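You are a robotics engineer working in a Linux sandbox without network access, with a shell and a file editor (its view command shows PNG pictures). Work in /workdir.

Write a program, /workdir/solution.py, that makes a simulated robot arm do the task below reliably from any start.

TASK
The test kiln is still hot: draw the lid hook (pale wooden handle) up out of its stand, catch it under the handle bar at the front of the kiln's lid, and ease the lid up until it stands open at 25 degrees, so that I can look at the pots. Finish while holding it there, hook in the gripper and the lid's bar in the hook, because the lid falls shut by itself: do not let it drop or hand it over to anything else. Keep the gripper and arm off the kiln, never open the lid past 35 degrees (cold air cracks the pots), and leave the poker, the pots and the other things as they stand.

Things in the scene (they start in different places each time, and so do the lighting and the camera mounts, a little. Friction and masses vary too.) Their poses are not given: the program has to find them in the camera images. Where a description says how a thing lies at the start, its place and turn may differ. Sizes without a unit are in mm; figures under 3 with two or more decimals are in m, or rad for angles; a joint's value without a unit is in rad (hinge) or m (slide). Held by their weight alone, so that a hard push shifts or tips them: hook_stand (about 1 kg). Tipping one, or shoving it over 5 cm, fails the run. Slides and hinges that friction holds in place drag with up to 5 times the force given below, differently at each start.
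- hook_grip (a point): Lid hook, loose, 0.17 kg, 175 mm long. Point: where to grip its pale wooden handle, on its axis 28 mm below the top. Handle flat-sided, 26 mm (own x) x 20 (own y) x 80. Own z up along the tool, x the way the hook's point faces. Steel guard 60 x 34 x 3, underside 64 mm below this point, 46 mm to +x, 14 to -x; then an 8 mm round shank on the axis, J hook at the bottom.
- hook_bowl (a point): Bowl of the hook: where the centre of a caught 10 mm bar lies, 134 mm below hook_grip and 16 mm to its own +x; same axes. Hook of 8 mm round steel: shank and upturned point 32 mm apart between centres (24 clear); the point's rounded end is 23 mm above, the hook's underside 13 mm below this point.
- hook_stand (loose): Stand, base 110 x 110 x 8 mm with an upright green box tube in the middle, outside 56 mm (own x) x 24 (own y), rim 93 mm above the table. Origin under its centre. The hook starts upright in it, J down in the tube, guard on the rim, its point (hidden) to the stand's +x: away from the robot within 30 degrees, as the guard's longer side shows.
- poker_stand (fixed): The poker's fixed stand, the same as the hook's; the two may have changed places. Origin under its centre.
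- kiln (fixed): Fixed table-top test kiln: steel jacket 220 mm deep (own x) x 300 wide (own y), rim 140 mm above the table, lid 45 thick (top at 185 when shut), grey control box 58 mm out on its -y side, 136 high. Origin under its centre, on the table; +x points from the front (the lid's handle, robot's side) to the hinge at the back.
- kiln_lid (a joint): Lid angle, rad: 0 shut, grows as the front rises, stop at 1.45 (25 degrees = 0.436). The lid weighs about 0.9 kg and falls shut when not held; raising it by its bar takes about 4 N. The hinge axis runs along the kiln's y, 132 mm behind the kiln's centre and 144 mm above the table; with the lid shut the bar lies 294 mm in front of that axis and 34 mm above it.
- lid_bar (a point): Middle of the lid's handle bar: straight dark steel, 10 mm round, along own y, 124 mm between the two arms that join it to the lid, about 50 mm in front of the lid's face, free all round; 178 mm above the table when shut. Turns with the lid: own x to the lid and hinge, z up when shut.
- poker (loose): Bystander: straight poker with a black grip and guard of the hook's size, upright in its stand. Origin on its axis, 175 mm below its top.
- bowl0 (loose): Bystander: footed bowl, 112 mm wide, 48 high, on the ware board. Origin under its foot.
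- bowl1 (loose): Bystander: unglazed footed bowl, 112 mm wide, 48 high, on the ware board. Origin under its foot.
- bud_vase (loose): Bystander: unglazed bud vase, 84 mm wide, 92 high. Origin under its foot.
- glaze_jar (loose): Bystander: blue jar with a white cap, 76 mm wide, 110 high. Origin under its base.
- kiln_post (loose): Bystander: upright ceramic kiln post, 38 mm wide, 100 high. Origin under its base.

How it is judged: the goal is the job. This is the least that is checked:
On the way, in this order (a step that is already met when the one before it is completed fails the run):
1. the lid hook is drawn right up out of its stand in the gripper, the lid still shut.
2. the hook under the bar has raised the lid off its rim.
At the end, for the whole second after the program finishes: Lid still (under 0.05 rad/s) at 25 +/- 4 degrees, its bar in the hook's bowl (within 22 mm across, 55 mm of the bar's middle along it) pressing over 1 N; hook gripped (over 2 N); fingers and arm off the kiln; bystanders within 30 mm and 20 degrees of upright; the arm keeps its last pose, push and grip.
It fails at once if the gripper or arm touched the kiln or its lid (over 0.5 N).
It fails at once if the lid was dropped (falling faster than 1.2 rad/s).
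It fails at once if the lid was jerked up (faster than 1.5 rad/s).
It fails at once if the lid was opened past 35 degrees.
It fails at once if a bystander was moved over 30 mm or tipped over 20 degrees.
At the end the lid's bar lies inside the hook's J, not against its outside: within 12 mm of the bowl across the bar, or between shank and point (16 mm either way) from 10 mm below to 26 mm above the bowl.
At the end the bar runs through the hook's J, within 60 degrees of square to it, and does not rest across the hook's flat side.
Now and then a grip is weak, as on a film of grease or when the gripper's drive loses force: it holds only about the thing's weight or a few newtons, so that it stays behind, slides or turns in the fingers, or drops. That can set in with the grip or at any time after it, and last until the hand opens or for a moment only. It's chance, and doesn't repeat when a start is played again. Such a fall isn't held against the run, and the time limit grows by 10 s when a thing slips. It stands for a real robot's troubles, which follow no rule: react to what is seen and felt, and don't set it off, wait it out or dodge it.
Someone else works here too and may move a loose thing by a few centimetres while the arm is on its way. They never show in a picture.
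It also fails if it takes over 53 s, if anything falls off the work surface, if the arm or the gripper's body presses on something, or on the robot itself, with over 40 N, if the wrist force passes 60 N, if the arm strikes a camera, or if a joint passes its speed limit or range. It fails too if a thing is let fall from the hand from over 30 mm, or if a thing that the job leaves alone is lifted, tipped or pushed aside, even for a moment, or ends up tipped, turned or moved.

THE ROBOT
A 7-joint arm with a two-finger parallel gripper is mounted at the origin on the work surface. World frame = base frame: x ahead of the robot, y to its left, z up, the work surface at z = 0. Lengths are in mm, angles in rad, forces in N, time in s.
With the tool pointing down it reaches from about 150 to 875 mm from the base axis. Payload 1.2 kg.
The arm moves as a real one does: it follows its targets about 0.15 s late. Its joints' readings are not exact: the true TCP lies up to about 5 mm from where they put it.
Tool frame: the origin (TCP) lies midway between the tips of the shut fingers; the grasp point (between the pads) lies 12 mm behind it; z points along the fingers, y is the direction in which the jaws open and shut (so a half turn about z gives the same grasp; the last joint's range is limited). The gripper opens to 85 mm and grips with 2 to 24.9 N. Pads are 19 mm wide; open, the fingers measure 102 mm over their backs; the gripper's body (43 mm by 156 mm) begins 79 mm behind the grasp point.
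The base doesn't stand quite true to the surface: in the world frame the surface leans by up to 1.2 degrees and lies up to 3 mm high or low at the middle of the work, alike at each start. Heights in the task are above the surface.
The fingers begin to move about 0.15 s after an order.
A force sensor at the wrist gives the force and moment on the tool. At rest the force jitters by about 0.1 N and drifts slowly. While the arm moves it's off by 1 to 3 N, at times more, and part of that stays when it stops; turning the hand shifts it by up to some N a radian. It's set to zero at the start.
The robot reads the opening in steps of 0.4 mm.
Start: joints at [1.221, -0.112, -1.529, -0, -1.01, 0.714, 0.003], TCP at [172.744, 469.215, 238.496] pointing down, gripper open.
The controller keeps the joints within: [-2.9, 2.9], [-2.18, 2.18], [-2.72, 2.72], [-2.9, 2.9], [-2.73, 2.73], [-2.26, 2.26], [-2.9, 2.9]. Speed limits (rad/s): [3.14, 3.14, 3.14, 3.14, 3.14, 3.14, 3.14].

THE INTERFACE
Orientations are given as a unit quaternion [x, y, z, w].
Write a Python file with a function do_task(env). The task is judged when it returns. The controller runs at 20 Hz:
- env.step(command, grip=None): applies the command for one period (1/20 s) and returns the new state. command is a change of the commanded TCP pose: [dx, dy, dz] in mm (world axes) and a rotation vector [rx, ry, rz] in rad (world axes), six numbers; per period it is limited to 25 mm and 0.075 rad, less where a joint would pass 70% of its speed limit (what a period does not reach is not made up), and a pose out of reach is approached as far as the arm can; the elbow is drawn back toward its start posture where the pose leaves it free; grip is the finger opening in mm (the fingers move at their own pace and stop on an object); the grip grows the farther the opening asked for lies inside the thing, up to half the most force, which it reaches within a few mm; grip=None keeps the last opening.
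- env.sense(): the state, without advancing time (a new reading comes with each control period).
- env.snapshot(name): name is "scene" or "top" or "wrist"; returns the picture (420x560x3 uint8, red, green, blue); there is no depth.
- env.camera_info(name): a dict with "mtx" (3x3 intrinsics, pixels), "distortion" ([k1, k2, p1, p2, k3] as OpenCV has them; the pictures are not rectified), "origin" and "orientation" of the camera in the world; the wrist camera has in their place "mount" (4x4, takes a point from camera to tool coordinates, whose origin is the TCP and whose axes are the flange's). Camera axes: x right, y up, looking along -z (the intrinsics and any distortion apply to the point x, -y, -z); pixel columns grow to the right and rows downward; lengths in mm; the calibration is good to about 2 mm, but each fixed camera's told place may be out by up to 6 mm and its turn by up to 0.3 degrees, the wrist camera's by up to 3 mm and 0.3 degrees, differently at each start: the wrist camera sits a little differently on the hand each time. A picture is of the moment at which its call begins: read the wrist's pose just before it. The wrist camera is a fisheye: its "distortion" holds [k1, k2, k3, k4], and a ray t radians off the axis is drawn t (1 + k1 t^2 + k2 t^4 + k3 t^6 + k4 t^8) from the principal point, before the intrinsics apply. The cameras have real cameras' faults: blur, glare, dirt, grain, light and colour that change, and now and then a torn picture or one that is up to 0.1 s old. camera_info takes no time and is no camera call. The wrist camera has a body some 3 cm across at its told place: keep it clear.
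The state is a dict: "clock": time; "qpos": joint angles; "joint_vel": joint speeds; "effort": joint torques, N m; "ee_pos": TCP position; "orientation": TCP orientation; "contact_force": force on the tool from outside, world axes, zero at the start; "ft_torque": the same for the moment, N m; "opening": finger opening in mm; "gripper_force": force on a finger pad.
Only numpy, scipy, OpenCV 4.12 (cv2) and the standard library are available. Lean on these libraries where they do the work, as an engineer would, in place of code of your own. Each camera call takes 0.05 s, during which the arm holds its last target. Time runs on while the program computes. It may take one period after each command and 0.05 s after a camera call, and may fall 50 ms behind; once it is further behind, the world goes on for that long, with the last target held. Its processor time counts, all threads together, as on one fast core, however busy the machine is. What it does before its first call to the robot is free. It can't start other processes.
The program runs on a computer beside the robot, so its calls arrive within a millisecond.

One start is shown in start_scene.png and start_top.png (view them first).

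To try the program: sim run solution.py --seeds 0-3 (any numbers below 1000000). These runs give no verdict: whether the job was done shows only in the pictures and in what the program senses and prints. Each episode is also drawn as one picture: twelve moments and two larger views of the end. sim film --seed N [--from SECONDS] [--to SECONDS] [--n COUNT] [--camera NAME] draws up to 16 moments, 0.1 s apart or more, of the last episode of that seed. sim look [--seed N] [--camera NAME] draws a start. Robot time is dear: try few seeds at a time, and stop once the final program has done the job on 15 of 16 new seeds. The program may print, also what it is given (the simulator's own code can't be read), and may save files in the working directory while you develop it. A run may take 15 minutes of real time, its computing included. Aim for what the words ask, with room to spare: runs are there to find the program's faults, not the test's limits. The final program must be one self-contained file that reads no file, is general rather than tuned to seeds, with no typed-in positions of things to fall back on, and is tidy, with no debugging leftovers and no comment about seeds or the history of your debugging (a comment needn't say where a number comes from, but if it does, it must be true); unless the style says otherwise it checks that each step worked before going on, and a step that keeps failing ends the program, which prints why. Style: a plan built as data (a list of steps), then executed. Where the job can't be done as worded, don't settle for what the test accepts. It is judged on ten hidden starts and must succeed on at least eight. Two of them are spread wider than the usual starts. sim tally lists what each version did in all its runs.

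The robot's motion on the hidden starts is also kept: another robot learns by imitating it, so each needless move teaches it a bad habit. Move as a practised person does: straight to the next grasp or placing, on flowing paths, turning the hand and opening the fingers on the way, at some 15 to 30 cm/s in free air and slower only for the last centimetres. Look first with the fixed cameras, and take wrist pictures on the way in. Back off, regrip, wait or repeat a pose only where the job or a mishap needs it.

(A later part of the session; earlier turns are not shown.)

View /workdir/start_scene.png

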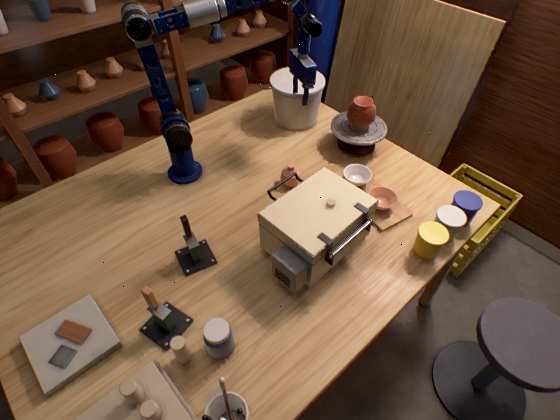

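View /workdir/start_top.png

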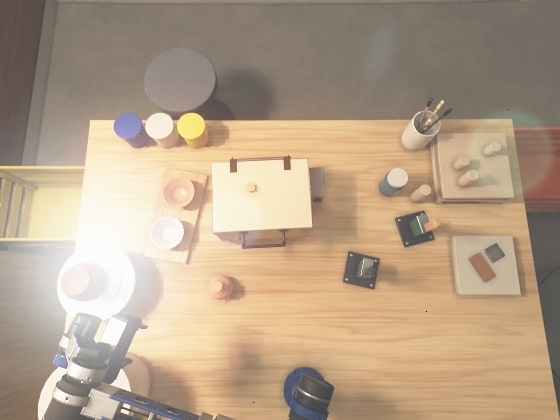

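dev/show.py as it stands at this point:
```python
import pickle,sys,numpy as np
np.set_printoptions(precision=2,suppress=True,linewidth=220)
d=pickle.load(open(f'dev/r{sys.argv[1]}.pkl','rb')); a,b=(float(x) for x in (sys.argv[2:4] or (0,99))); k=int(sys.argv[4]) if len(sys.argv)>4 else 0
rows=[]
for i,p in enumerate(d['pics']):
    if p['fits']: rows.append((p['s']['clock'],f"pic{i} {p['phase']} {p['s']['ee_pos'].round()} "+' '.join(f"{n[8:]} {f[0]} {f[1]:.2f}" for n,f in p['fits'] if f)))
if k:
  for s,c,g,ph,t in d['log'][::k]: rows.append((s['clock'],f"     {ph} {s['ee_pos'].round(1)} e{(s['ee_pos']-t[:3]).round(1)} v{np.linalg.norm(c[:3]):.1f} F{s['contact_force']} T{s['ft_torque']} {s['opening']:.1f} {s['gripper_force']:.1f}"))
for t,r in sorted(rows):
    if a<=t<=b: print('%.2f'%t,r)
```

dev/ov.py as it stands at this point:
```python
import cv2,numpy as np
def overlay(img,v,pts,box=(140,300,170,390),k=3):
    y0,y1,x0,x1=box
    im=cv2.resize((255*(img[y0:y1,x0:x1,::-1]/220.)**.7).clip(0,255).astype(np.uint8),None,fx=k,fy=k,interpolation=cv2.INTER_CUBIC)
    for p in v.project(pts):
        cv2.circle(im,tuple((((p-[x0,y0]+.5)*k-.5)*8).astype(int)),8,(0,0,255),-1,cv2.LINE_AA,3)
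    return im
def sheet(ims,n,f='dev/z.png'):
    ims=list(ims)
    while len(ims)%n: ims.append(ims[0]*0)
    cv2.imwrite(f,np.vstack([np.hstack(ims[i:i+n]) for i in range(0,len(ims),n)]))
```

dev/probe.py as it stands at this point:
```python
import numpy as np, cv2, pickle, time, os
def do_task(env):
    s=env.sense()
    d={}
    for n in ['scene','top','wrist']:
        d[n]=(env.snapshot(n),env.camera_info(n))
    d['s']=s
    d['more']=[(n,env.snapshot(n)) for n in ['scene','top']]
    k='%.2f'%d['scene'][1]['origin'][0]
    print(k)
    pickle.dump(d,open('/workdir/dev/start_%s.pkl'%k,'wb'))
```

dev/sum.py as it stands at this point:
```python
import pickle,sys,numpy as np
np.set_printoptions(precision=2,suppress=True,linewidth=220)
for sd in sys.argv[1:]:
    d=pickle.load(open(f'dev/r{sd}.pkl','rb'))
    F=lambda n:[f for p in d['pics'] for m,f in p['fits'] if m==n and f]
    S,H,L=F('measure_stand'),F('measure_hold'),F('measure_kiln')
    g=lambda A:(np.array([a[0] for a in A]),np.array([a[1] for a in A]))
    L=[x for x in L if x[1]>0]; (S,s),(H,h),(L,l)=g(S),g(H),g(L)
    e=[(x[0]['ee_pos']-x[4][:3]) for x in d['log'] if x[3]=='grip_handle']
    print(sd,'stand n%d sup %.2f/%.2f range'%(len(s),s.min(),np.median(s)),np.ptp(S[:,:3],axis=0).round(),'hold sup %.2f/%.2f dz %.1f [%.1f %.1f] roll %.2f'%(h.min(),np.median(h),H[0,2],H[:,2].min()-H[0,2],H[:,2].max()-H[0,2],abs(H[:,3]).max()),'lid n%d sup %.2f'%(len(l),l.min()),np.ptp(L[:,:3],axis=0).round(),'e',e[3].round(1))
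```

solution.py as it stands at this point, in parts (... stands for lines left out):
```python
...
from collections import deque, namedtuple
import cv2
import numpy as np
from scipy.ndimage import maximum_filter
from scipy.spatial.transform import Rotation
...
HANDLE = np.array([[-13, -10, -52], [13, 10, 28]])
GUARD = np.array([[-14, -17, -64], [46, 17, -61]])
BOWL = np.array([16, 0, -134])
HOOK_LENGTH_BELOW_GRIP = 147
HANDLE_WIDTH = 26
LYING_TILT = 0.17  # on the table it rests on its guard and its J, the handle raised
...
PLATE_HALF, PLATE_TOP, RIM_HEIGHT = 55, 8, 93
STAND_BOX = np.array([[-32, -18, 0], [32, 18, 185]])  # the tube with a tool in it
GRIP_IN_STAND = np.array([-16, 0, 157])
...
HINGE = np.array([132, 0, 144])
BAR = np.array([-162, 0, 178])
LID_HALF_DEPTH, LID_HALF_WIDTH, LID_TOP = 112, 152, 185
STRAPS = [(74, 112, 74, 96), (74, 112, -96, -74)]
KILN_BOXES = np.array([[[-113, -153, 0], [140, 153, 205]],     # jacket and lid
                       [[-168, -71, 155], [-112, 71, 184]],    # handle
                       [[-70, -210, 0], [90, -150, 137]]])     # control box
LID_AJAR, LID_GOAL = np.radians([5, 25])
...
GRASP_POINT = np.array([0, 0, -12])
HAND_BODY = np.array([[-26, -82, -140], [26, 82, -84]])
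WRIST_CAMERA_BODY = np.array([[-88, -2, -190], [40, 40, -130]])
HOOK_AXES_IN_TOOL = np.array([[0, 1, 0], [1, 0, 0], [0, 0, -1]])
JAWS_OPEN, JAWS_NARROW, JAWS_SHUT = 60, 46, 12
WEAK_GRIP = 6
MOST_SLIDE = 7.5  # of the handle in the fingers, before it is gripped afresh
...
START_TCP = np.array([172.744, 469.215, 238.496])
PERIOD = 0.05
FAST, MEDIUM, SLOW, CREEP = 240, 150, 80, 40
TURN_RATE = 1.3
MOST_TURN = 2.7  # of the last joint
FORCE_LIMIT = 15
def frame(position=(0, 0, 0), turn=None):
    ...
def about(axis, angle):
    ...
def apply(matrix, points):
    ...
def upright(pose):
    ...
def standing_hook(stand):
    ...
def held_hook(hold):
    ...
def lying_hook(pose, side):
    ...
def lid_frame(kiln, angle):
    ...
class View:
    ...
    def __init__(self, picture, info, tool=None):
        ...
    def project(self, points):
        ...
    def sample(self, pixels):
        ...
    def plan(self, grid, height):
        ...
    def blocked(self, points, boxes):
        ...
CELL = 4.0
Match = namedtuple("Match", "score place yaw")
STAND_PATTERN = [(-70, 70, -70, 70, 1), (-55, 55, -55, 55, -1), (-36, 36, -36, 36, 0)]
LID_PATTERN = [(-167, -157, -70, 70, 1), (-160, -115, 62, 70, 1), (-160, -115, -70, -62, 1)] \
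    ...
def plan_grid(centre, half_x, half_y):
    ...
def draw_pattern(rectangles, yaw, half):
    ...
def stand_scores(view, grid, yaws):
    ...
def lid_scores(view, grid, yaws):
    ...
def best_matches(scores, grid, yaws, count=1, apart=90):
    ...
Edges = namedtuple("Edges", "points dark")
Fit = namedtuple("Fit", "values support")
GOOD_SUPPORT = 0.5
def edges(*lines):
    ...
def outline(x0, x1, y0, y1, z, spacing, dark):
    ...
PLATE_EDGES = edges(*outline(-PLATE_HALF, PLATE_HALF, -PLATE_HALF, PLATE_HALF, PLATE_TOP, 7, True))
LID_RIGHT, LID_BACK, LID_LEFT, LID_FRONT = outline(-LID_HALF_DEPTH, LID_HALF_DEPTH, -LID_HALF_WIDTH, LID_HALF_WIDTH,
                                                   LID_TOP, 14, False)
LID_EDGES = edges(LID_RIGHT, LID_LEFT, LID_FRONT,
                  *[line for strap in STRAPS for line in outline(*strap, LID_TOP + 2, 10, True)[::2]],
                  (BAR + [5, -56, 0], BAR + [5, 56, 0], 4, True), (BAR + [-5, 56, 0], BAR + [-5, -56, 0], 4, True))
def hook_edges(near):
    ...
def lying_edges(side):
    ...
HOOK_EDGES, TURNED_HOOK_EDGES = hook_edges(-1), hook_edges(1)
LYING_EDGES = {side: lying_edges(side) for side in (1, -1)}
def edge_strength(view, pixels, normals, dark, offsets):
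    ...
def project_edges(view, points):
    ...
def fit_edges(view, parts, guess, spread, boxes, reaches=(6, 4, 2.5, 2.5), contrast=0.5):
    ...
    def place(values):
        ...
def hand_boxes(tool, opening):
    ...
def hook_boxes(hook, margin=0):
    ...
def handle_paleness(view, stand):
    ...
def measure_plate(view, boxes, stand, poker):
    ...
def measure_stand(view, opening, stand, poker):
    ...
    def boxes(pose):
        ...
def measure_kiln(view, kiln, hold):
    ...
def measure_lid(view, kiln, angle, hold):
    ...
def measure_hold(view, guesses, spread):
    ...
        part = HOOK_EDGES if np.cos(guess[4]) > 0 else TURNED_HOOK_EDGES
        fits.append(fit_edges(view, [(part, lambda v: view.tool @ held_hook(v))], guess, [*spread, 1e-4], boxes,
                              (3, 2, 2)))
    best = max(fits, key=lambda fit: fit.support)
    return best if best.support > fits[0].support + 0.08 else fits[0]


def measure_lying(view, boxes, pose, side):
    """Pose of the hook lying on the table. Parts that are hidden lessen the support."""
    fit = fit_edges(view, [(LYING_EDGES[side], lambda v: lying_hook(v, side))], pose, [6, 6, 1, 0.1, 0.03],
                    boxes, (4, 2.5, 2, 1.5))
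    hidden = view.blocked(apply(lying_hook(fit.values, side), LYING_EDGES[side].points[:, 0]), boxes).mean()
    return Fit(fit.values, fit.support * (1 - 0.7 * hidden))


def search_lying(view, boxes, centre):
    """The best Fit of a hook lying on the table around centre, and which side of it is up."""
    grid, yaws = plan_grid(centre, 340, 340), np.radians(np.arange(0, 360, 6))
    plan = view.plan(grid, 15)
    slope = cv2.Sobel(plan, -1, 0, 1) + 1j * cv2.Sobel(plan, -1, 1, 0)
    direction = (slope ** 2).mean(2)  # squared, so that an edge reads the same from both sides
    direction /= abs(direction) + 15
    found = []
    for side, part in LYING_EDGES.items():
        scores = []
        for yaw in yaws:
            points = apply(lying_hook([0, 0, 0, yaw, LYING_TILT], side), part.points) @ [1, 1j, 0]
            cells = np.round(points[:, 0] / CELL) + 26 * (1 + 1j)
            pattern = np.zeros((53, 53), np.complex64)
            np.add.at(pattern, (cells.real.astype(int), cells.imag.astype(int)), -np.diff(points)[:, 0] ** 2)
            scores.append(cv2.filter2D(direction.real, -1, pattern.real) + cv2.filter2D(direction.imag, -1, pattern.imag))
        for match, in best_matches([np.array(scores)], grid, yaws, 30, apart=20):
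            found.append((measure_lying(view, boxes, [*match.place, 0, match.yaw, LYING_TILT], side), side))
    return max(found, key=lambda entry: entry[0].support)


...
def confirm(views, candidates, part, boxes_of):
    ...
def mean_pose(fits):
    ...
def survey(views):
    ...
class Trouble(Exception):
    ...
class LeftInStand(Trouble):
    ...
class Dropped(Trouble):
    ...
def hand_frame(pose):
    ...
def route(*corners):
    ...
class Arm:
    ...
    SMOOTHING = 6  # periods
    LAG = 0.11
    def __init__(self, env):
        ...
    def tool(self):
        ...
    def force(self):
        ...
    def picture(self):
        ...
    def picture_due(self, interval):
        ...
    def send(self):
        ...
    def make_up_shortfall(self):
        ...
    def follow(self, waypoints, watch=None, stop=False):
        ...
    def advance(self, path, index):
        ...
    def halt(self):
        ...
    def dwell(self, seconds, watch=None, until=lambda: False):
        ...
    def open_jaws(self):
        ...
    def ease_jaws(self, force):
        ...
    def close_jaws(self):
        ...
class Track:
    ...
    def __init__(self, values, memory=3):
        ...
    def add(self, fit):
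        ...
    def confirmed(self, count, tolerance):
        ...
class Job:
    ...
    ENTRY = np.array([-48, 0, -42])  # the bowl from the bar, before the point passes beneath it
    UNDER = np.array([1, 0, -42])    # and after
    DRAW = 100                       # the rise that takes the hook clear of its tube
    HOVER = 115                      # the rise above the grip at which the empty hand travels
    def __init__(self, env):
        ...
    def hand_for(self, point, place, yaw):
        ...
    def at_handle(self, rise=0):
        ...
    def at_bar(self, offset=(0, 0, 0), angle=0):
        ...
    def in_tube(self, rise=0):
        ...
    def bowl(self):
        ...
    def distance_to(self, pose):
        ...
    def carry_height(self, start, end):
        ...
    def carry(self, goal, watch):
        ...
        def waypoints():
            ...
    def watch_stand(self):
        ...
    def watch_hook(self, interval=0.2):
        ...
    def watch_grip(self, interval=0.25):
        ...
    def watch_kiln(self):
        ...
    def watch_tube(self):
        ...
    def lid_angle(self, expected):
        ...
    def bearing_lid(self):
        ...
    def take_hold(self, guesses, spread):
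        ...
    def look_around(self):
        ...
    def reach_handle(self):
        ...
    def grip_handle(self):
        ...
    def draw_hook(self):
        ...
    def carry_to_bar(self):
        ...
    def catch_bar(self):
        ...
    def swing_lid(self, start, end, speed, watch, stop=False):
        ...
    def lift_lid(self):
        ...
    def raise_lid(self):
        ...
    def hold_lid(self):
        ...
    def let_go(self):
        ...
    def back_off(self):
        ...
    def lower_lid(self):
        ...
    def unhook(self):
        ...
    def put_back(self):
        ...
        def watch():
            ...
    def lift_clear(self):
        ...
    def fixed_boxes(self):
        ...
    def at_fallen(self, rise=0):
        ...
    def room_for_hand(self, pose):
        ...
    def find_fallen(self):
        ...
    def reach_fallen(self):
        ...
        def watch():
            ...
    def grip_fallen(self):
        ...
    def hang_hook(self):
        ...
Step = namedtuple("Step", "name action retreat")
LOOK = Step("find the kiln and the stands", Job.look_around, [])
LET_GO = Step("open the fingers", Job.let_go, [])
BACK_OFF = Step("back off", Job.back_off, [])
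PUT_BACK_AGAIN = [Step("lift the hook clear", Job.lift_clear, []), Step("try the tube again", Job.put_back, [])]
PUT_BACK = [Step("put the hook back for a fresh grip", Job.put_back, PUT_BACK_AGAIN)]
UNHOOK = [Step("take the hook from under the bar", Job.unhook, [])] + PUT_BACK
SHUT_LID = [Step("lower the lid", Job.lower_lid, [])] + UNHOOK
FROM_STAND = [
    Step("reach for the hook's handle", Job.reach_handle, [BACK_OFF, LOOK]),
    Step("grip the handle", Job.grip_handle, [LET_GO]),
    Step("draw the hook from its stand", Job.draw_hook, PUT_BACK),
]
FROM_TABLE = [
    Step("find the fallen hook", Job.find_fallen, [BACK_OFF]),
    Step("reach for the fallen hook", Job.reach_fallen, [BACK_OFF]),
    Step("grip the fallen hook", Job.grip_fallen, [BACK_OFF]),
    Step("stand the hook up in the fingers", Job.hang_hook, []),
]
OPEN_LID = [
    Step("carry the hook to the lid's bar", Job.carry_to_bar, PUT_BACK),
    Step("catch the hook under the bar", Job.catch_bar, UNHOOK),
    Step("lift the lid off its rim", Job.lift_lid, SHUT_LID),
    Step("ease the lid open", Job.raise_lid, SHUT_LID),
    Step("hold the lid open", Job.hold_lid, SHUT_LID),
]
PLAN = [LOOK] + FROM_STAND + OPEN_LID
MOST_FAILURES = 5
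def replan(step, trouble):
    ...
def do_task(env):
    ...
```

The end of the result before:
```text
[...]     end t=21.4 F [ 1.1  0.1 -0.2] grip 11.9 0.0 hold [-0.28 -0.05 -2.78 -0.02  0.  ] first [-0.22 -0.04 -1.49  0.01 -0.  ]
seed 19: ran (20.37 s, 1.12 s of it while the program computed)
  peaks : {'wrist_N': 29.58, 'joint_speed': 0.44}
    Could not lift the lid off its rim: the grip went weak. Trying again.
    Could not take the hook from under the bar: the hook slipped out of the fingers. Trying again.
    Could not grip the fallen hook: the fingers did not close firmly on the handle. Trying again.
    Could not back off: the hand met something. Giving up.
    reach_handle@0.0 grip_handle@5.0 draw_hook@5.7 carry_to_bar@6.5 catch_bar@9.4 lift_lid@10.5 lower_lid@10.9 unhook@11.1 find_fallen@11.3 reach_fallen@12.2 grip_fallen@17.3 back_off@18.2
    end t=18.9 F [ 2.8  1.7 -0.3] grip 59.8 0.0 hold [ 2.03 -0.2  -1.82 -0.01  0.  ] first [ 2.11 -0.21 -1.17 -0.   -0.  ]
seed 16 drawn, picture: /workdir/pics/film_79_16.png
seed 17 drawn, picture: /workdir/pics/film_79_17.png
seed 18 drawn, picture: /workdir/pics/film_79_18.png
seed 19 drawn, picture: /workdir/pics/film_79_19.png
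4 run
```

```bash
cd /workdir; cat > dev/lg.py <<'E'
import pickle,sys,numpy as np
np.set_printoptions(precision=2,suppress=True,linewidth=220)
d=pickle.load(open(f'dev/r{sys.argv[1]}.pkl','rb')); a,b,k=map(float,sys.argv[2:5])
for s,c,g,ph,t in [x for x in d['log'] if a<=x[0]['clock']<=b][::int(k)]: print('%.2f'%s['clock'],ph,s['ee_pos'].round(),'q7 %.2f'%s['qpos'][6],s['contact_force'].round(1),s['ft_torque'],'g %.2f o %.1f f %.1f'%(g,s['opening'],s['gripper_force']))
E
python3 dev/lg.py 16 15 19.5 5;echo; python3 dev/lg.py 17 12.5 17.5 4; echo; python3 dev/lg.py 18 15.3 21 6; echo; python3 dev/lg.py 19 15.5 19 3; python3 dev/show.py 19 12.2 18 | cut -c1-120; sim film --seed 19 --from 14.5 --to 19 --n 8 --camera wrist;  sim film --seed 17 --from 12.5 --to 17 --n 12 --camera wrist
```

```text
15.03 grip_fallen [257. -67.  16.] q7 -0.13 [-1.2  0.7 -0.1] [0.02 0.04 0.04] g 12.00 o 37.8 f 0.0
15.28 hang_hook [257. -66.  16.] q7 -0.12 [-0.9  0.4  1.1] [-0.03 -0.02  0.02] g 25.75 o 25.9 f 12.4
15.53 hang_hook [257. -66.  16.] q7 -0.12 [-0.2  0.5  1.1] [-0.01 -0.13  0.02] g 25.85 o 25.9 f 5.4
15.78 hang_hook [256. -65.  15.] q7 -0.12 [-0.7  0.6  0.7] [ 0.   -0.12  0.04] g 25.90 o 25.9 f 3.8
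16.02 hang_hook [255. -65.  15.] q7 -0.12 [-0.9  0.5 -0.6] [0.03 0.01 0.03] g 25.91 o 25.9 f 3.3
16.27 hang_hook [256. -65.  16.] q7 -0.13 [-1.   0.8 -1.2] [0.04 0.06 0.03] g 25.91 o 25.9 f 3.0
16.52 hang_hook [256. -65.  27.] q7 -0.13 [ 0.1  0.4 -1.5] [0.03 0.04 0.03] g 25.91 o 25.9 f 3.0
16.77 hang_hook [257. -66.  47.] q7 -0.13 [ 0.1  0.2 -1.4] [0.04 0.04 0.04] g 25.91 o 25.9 f 3.0
17.02 hang_hook [257. -65.  67.] q7 -0.13 [-0.6  1.4 -1.3] [0.03 0.04 0.04] g 25.91 o 25.9 f 3.0
17.27 hang_hook [257. -65.  87.] q7 -0.13 [-1.3 -0.  -1.3] [0.04 0.05 0.04] g 25.91 o 25.9 f 3.0
17.52 hang_hook [257. -65. 107.] q7 -0.13 [-0.3  0.6 -1.3] [0.04 0.04 0.04] g 25.91 o 25.9 f 3.0
17.77 hang_hook [257. -65. 127.] q7 -0.13 [-0.6  1.2 -1.8] [0.03 0.06 0.03] g 25.91 o 25.9 f 2.9
18.02 hang_hook [255. -65. 140.] q7 -0.12 [-2.1  0.7 -1.5] [0.06 0.12 0.03] g 25.91 o 25.9 f 2.9
18.27 hang_hook [256. -65. 142.] q7 -0.12 [-0.6  0.6 -2.1] [0.05 0.06 0.03] g 25.93 o 25.9 f 2.9
18.52 hang_hook [257. -66. 142.] q7 -0.13 [-1.   0.7 -1.7] [0.04 0.03 0.04] g 25.94 o 25.9 f 2.3
18.77 hang_hook [257. -66. 142.] q7 -0.13 [-1.2  0.5 -2. ] [0.05 0.05 0.03] g 25.95 o 25.9 f 2.0
19.02 hang_hook [257. -66. 142.] q7 -0.13 [-1.1  0.9 -2. ] [0.04 0.05 0.03] g 25.95 o 25.9 f 1.6
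19.27 hang_hook [257. -66. 142.] q7 -0.13 [-1.1  0.7 -1.8] [0.05 0.06 0.04] g 12.00 o 25.9 f 1.6

12.53 grip_fallen [378. 200.  15.] q7 1.63 [ 0.7 -0.5  0.2] [ 0.03  0.01 -0.04] g 12.00 o 37.8 f 0.0
12.72 hang_hook [378. 200.  15.] q7 1.63 [ 0.6 -0.8  0.5] [ 0.05 -0.   -0.04] g 25.75 o 25.9 f 12.4
12.93 hang_hook [378. 200.  15.] q7 1.63 [ 0.6 -0.9  0.5] [ 0.06  0.   -0.04] g 25.85 o 25.9 f 12.0
13.12 hang_hook [378. 200.  14.] q7 1.63 [ 0.5 -0.5  0.7] [ 0.06 -0.02 -0.04] g 25.95 o 25.9 f 9.2
13.32 hang_hook [377. 200.  14.] q7 1.63 [ 0.8 -0.8  0.7] [ 0.07 -0.04 -0.04] g 26.01 o 26.3 f 6.6
13.53 hang_hook [377. 200.  14.] q7 1.63 [ 0.8 -0.8  0.9] [ 0.05 -0.05 -0.04] g 26.05 o 26.3 f 5.0
13.72 hang_hook [377. 200.  14.] q7 1.63 [ 0.6 -0.9  0.7] [ 0.05 -0.06 -0.03] g 26.07 o 26.3 f 4.2
13.93 hang_hook [377. 200.  14.] q7 1.63 [ 0.9 -0.9  0.7] [ 0.06 -0.05 -0.04] g 26.09 o 26.3 f 3.7
14.12 hang_hook [377. 200.  14.] q7 1.63 [ 0.8 -0.9  0.7] [ 0.05 -0.05 -0.04] g 26.10 o 26.3 f 3.4
14.32 hang_hook [377. 200.  14.] q7 1.63 [ 0.7 -0.9  0.7] [ 0.06 -0.05 -0.04] g 26.11 o 26.3 f 3.2
14.53 hang_hook [377. 200.  14.] q7 1.63 [ 0.7 -0.8  0.9] [ 0.05 -0.05 -0.04] g 26.12 o 26.3 f 3.0
14.72 hang_hook [377. 200.  14.] q7 1.63 [ 0.6 -0.5  0.9] [ 0.05 -0.06 -0.03] g 26.12 o 26.3 f 2.9
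14.93 hang_hook [374. 198.  16.] q7 1.63 [ 0.2 -1.2 -1.4] [ 0.01  0.01 -0.02] g 26.12 o 26.3 f 0.5
15.12 hang_hook [376. 199.  32.] q7 1.63 [ 1.7 -1.1 -0.3] [ 0.01 -0.   -0.03] g 26.12 o 26.3 f 0.5
15.32 hang_hook [378. 200.  50.] q7 1.63 [ 0.5 -1.  -0.5] [ 0.04  0.02 -0.04] g 26.12 o 26.3 f 0.0
15.53 hang_hook [378. 200.  66.] q7 1.63 [ 0.6 -0.8 -0.6] [ 0.03  0.01 -0.04] g 26.12 o 26.3 f 0.0
15.72 hang_hook [378. 200.  82.] q7 1.63 [ 0.7 -0.9  0.1] [ 0.03  0.02 -0.04] g 26.12 o 26.3 f 0.0
15.93 hang_hook [378. 200.  98.] q7 1.63 [ 1.  -0.3 -0.8] [ 0.03  0.01 -0.03] g 26.12 o 26.3 f 0.0
16.12 hang_hook [378. 200. 114.] q7 1.63 [ 0.8 -0.4 -0.7] [ 0.03  0.01 -0.04] g 26.12 o 26.3 f 0.0
16.32 hang_hook [378. 200. 130.] q7 1.63 [ 0.2 -0.7 -0.3] [ 0.03  0.02 -0.03] g 26.12 o 26.3 f 0.0
16.52 hang_hook [378. 200. 140.] q7 1.63 [ 0.8 -0.8 -0.1] [ 0.04  0.02 -0.04] g 26.12 o 26.3 f 0.0
16.73 hang_hook [378. 200. 141.] q7 1.63 [ 0.9 -0.9  0.1] [ 0.03  0.02 -0.04] g 26.12 o 26.3 f 0.0
16.93 hang_hook [378. 200. 142.] q7 1.63 [ 0.8 -0.7  0.1] [ 0.03  0.02 -0.03] g 12.00 o 26.3 f 0.0
17.12 hang_hook [378. 200. 142.] q7 1.63 [ 1.  -0.6 -0.1] [ 0.04  0.02 -0.04] g 12.00 o 14.0 f 0.0
17.32 hang_hook [378. 200. 142.] q7 1.63 [ 0.6 -0.8  0.2] [ 0.03  0.03 -0.04] g 12.00 o 11.9 f 0.0

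15.32 grip_fallen [406. 408.  15.] q7 1.45 [ 1.5  0.3 -0.1] [-0.01 -0.01  0.04] g 12.00 o 32.0 f 0.0
15.62 hang_hook [406. 408.  15.] q7 1.45 [ 1.  -0.1 -0.2] [-0.03 -0.02  0.03] g 25.85 o 26.3 f 12.3
15.92 hang_hook [406. 408.  14.] q7 1.45 [ 1.1 -0.   0.5] [-0.03 -0.01  0.03] g 25.95 o 26.3 f 12.3
16.22 hang_hook [406. 408.  14.] q7 1.45 [1.  0.1 0.7] [0.   0.02 0.04] g 26.15 o 26.3 f 10.3
16.52 hang_hook [406. 408.  14.] q7 1.45 [1.1 0.2 0.7] [0.01 0.02 0.04] g 26.24 o 26.3 f 8.0
16.82 hang_hook [406. 408.  14.] q7 1.45 [1.1 0.2 0.8] [0.01 0.02 0.04] g 26.34 o 26.3 f 5.1
17.12 hang_hook [406. 408.  14.] q7 1.45 [ 0.7 -0.   0.7] [0.   0.02 0.04] g 26.36 o 26.3 f 4.4
17.42 hang_hook [406. 408.  14.] q7 1.45 [1.2 0.5 1.2] [0.01 0.02 0.04] g 26.39 o 26.6 f 3.7
17.72 hang_hook [406. 408.  14.] q7 1.45 [0.8 0.2 1.1] [0.01 0.01 0.03] g 26.40 o 26.6 f 3.4
18.02 hang_hook [406. 408.  14.] q7 1.45 [1.2 0.6 1.2] [0.01 0.02 0.04] g 26.42 o 26.6 f 3.1
18.32 hang_hook [406. 408.  14.] q7 1.45 [1.1 0.1 1.7] [0.01 0.02 0.04] g 26.42 o 26.6 f 2.9
18.62 hang_hook [404. 404.  26.] q7 1.45 [1.9 0.1 0.2] [-0.03  0.01  0.04] g 26.42 o 26.3 f 0.1
18.92 hang_hook [408. 408.  54.] q7 1.45 [ 1.2 -0.6 -0.2] [-0.01  0.    0.05] g 26.42 o 26.3 f 0.0
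19.22 hang_hook [407. 408.  78.] q7 1.45 [ 2.   0.5 -1. ] [-0.01 -0.01  0.04] g 26.42 o 26.3 f 0.0
19.52 hang_hook [406. 408. 102.] q7 1.45 [ 2.2  0.2 -0.6] [ 0.01 -0.    0.05] g 26.42 o 26.3 f 0.0
19.82 hang_hook [406. 408. 126.] q7 1.45 [0.6 0.3 0.2] [-0.    0.    0.05] g 26.42 o 26.3 f 0.0
20.12 hang_hook [406. 408. 142.] q7 1.45 [1.5 0.1 0.2] [-0.01 -0.01  0.05] g 26.42 o 26.3 f 0.0
20.42 hang_hook [406. 408. 143.] q7 1.45 [ 1.5  0.2 -0.1] [-0.01 -0.01  0.05] g 12.00 o 26.3 f 0.0
20.72 hang_hook [406. 408. 143.] q7 1.45 [1.6 0.3 0. ] [-0.01 -0.01  0.05] g 12.00 o 13.0 f 0.0

15.53 reach_fallen [252. 124. 167.] q7 0.00 [1.  1.2 0.6] [-0.01  0.01 -0.  ] g 46.00 o 46.1 f 0.0
15.72 reach_fallen [253. 125. 139.] q7 0.02 [ 0.4 -0.1  0.3] [-0.01  0.01 -0.  ] g 46.00 o 46.1 f 0.0
15.93 reach_fallen [253. 126. 118.] q7 0.04 [-0.3 -0.6  0.1] [-0.01  0.01 -0.  ] g 46.00 o 46.1 f 0.0
16.12 reach_fallen [252. 126. 101.] q7 0.04 [0.3 0.1 0.4] [-0.01  0.    0.  ] g 46.00 o 46.1 f 0.0
16.32 reach_fallen [252. 126.  85.] q7 0.04 [-0.1  0.1 -0. ] [-0.01  0.   -0.  ] g 46.00 o 46.1 f 0.0
16.52 reach_fallen [252. 126.  69.] q7 0.04 [ 0.9 -0.5  0.2] [-0.    0.01 -0.  ] g 46.00 o 46.1 f 0.0
16.73 reach_fallen [252. 126.  53.] q7 0.05 [ 0.4 -0.1  0. ] [-0.01  0.01  0.  ] g 46.00 o 46.1 f 0.0
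16.93 reach_fallen [252. 126.  37.] q7 0.05 [0.5 0.4 0.4] [0.02 0.04 0.01] g 46.00 o 46.1 f 0.2
17.12 reach_fallen [251. 126.  22.] q7 0.05 [-0.9 -0.4  0.3] [-0.    0.11  0.02] g 46.00 o 46.1 f 0.3
17.32 grip_fallen [252. 127.  21.] q7 0.05 [-3.2 -2.1 11.5] [0.05 0.67 0.1 ] g 12.00 o 46.1 f 6.3
17.48 grip_fallen [252. 128.  21.] q7 0.05 [-4.1  0.1 11.5] [0.36 0.75 0.09] g 12.00 o 43.2 f 6.1
17.62 grip_fallen [254. 131.  21.] q7 0.05 [-2.5  2.4 10.3] [0.67 0.5  0.04] g 12.00 o 25.6 f 5.7
17.77 grip_fallen [255. 131.  21.] q7 0.05 [-2.2  2.1 11. ] [0.6  0.43 0.05] g 12.00 o 13.0 f 5.7
17.93 grip_fallen [255. 131.  20.] q7 0.05 [-3.   2.9 15. ] [0.78 0.57 0.06] g 12.00 o 12.2 f 8.1
18.07 grip_fallen [255. 131.  20.] q7 0.05 [-3.6  3.6 17.4] [0.97 0.67 0.07] g 12.00 o 12.2 f 9.4
18.23 back_off [255. 131.  20.] q7 0.04 [-3.8  4.1 19.5] [1.14 0.74 0.08] g 60.00 o 12.2 f 10.4
18.38 back_off [256. 130.  20.] q7 0.04 [-2.4  1.9 21.7] [0.72 0.51 0.07] g 60.00 o 15.1 f 11.2
18.52 back_off [259. 122.  20.] q7 0.04 [-1.7 -3.  25.5] [0.28 0.34 0.05] g 60.00 o 32.4 f 13.2
18.68 back_off [261. 120.  21.] q7 0.04 [ 1.1 -6.9 29. ] [-0.49 -0.    0.04] g 60.00 o 51.8 f 13.8
18.82 back_off [259. 129.  21.] q7 0.06 [ 0.3  4.  10.4] [0.81 0.3  0.02] g 60.00 o 59.8 f 5.2
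12.25 pic47 find_fallen [366. 244. 292.] lying [307.64 151.77  -0.05   5.16   0.17] 0.58 lying [517.42 384.6    0.     2
14.18 pic48 reach_fallen [309. 185. 274.] lying [307.48 152.39  -0.1    5.17   0.17] 0.37
14.38 pic49 reach_fallen [300. 175. 271.] lying [305.3  150.46  -0.02   5.17   0.18] 0.51
14.57 pic50 reach_fallen [290. 164. 267.] lying [305.2  151.25  -0.05   5.16   0.18] 0.45
14.78 pic51 reach_fallen [279. 152. 263.] lying [304.96 151.24  -0.04   5.17   0.18] 0.45
14.97 pic52 reach_fallen [262. 136. 247.] lying [304.66 151.04   0.01   5.17   0.17] 0.54
15.18 pic53 reach_fallen [255. 126. 220.] lying [305.67 150.97   0.     5.14   0.18] 0.51
15.38 pic54 reach_fallen [253. 124. 190.] lying [305.83 149.26  -0.05   5.13   0.18] 0.53
15.57 pic55 reach_fallen [252. 124. 159.] lying [305.63 149.98   0.08   5.14   0.18] 0.50
15.78 pic56 reach_fallen [253. 125. 133.] lying [305.92 149.75  -0.04   5.12   0.19] 0.56
15.97 pic57 reach_fallen [253. 126. 113.] lying [305.96 150.19   0.01   5.11   0.19] 0.55
16.18 pic58 reach_fallen [253. 126.  97.] lying [306.2  150.9   -0.12   5.1    0.18] 0.48
16.38 pic59 reach_fallen [253. 126.  80.] lying [305.23 150.87  -0.25   5.11   0.2 ] 0.48
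16.57 pic60 reach_fallen [253. 126.  64.] lying [304.59 150.7   -0.13   5.12   0.2 ] 0.43
16.77 pic61 reach_fallen [253. 126.  48.] lying [304.99 150.46  -0.25   5.11   0.2 ] 0.39
16.98 pic62 reach_fallen [251. 126.  32.] lying [305.09 150.6    0.03   5.13   0.17] 0.38
17.18 pic63 reach_fallen [252. 126.  21.] lying [306.46 151.08  -0.09   5.12   0.18] 0.24
picture: /workdir/pics/part_0_19.png
picture: /workdir/pics/part_1_17.png
```

```bash
cd /workdir; cat > dev/fv.py <<'E'
import sys,pickle; sys.path.insert(0,'/workdir/dev'); sys.path.insert(0,'/workdir')
from solution import *
from ov import *
ims=[]
for a in sys.argv[1:]:
  sd,side,ids=a.split(':'); side=int(side); d=pickle.load(open(f'dev/r{sd}.pkl','rb'))
  for i in map(int,ids.split(',')):
    p=d['pics'][i]; s=p['s']; v=View(p['img'],p['info'],frame(s['ee_pos'],Rotation.from_quat(s['orientation']).as_matrix()))
    F=[f for n,f in p['fits'] if n=='measure_lying']
    pts=apply(lying_hook(max(F,key=lambda f:f[1])[0],side),LYING_EDGES[side].points[:,0]) if F else np.zeros((1,3))
    im=overlay(p['img'],v,pts,(90,300,140,420),2); cv2.putText(im,f'{sd}:{i}',(3,15),0,.5,(0,255,0)); ims.append(im)
sheet(ims,3)
E
python3 dev/fv.py 19:1:47,52,56,60,63,-3 18:-1:-12,-6,-4 17:-1:-12,-4,-3
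```

View /workdir/dev/z.png

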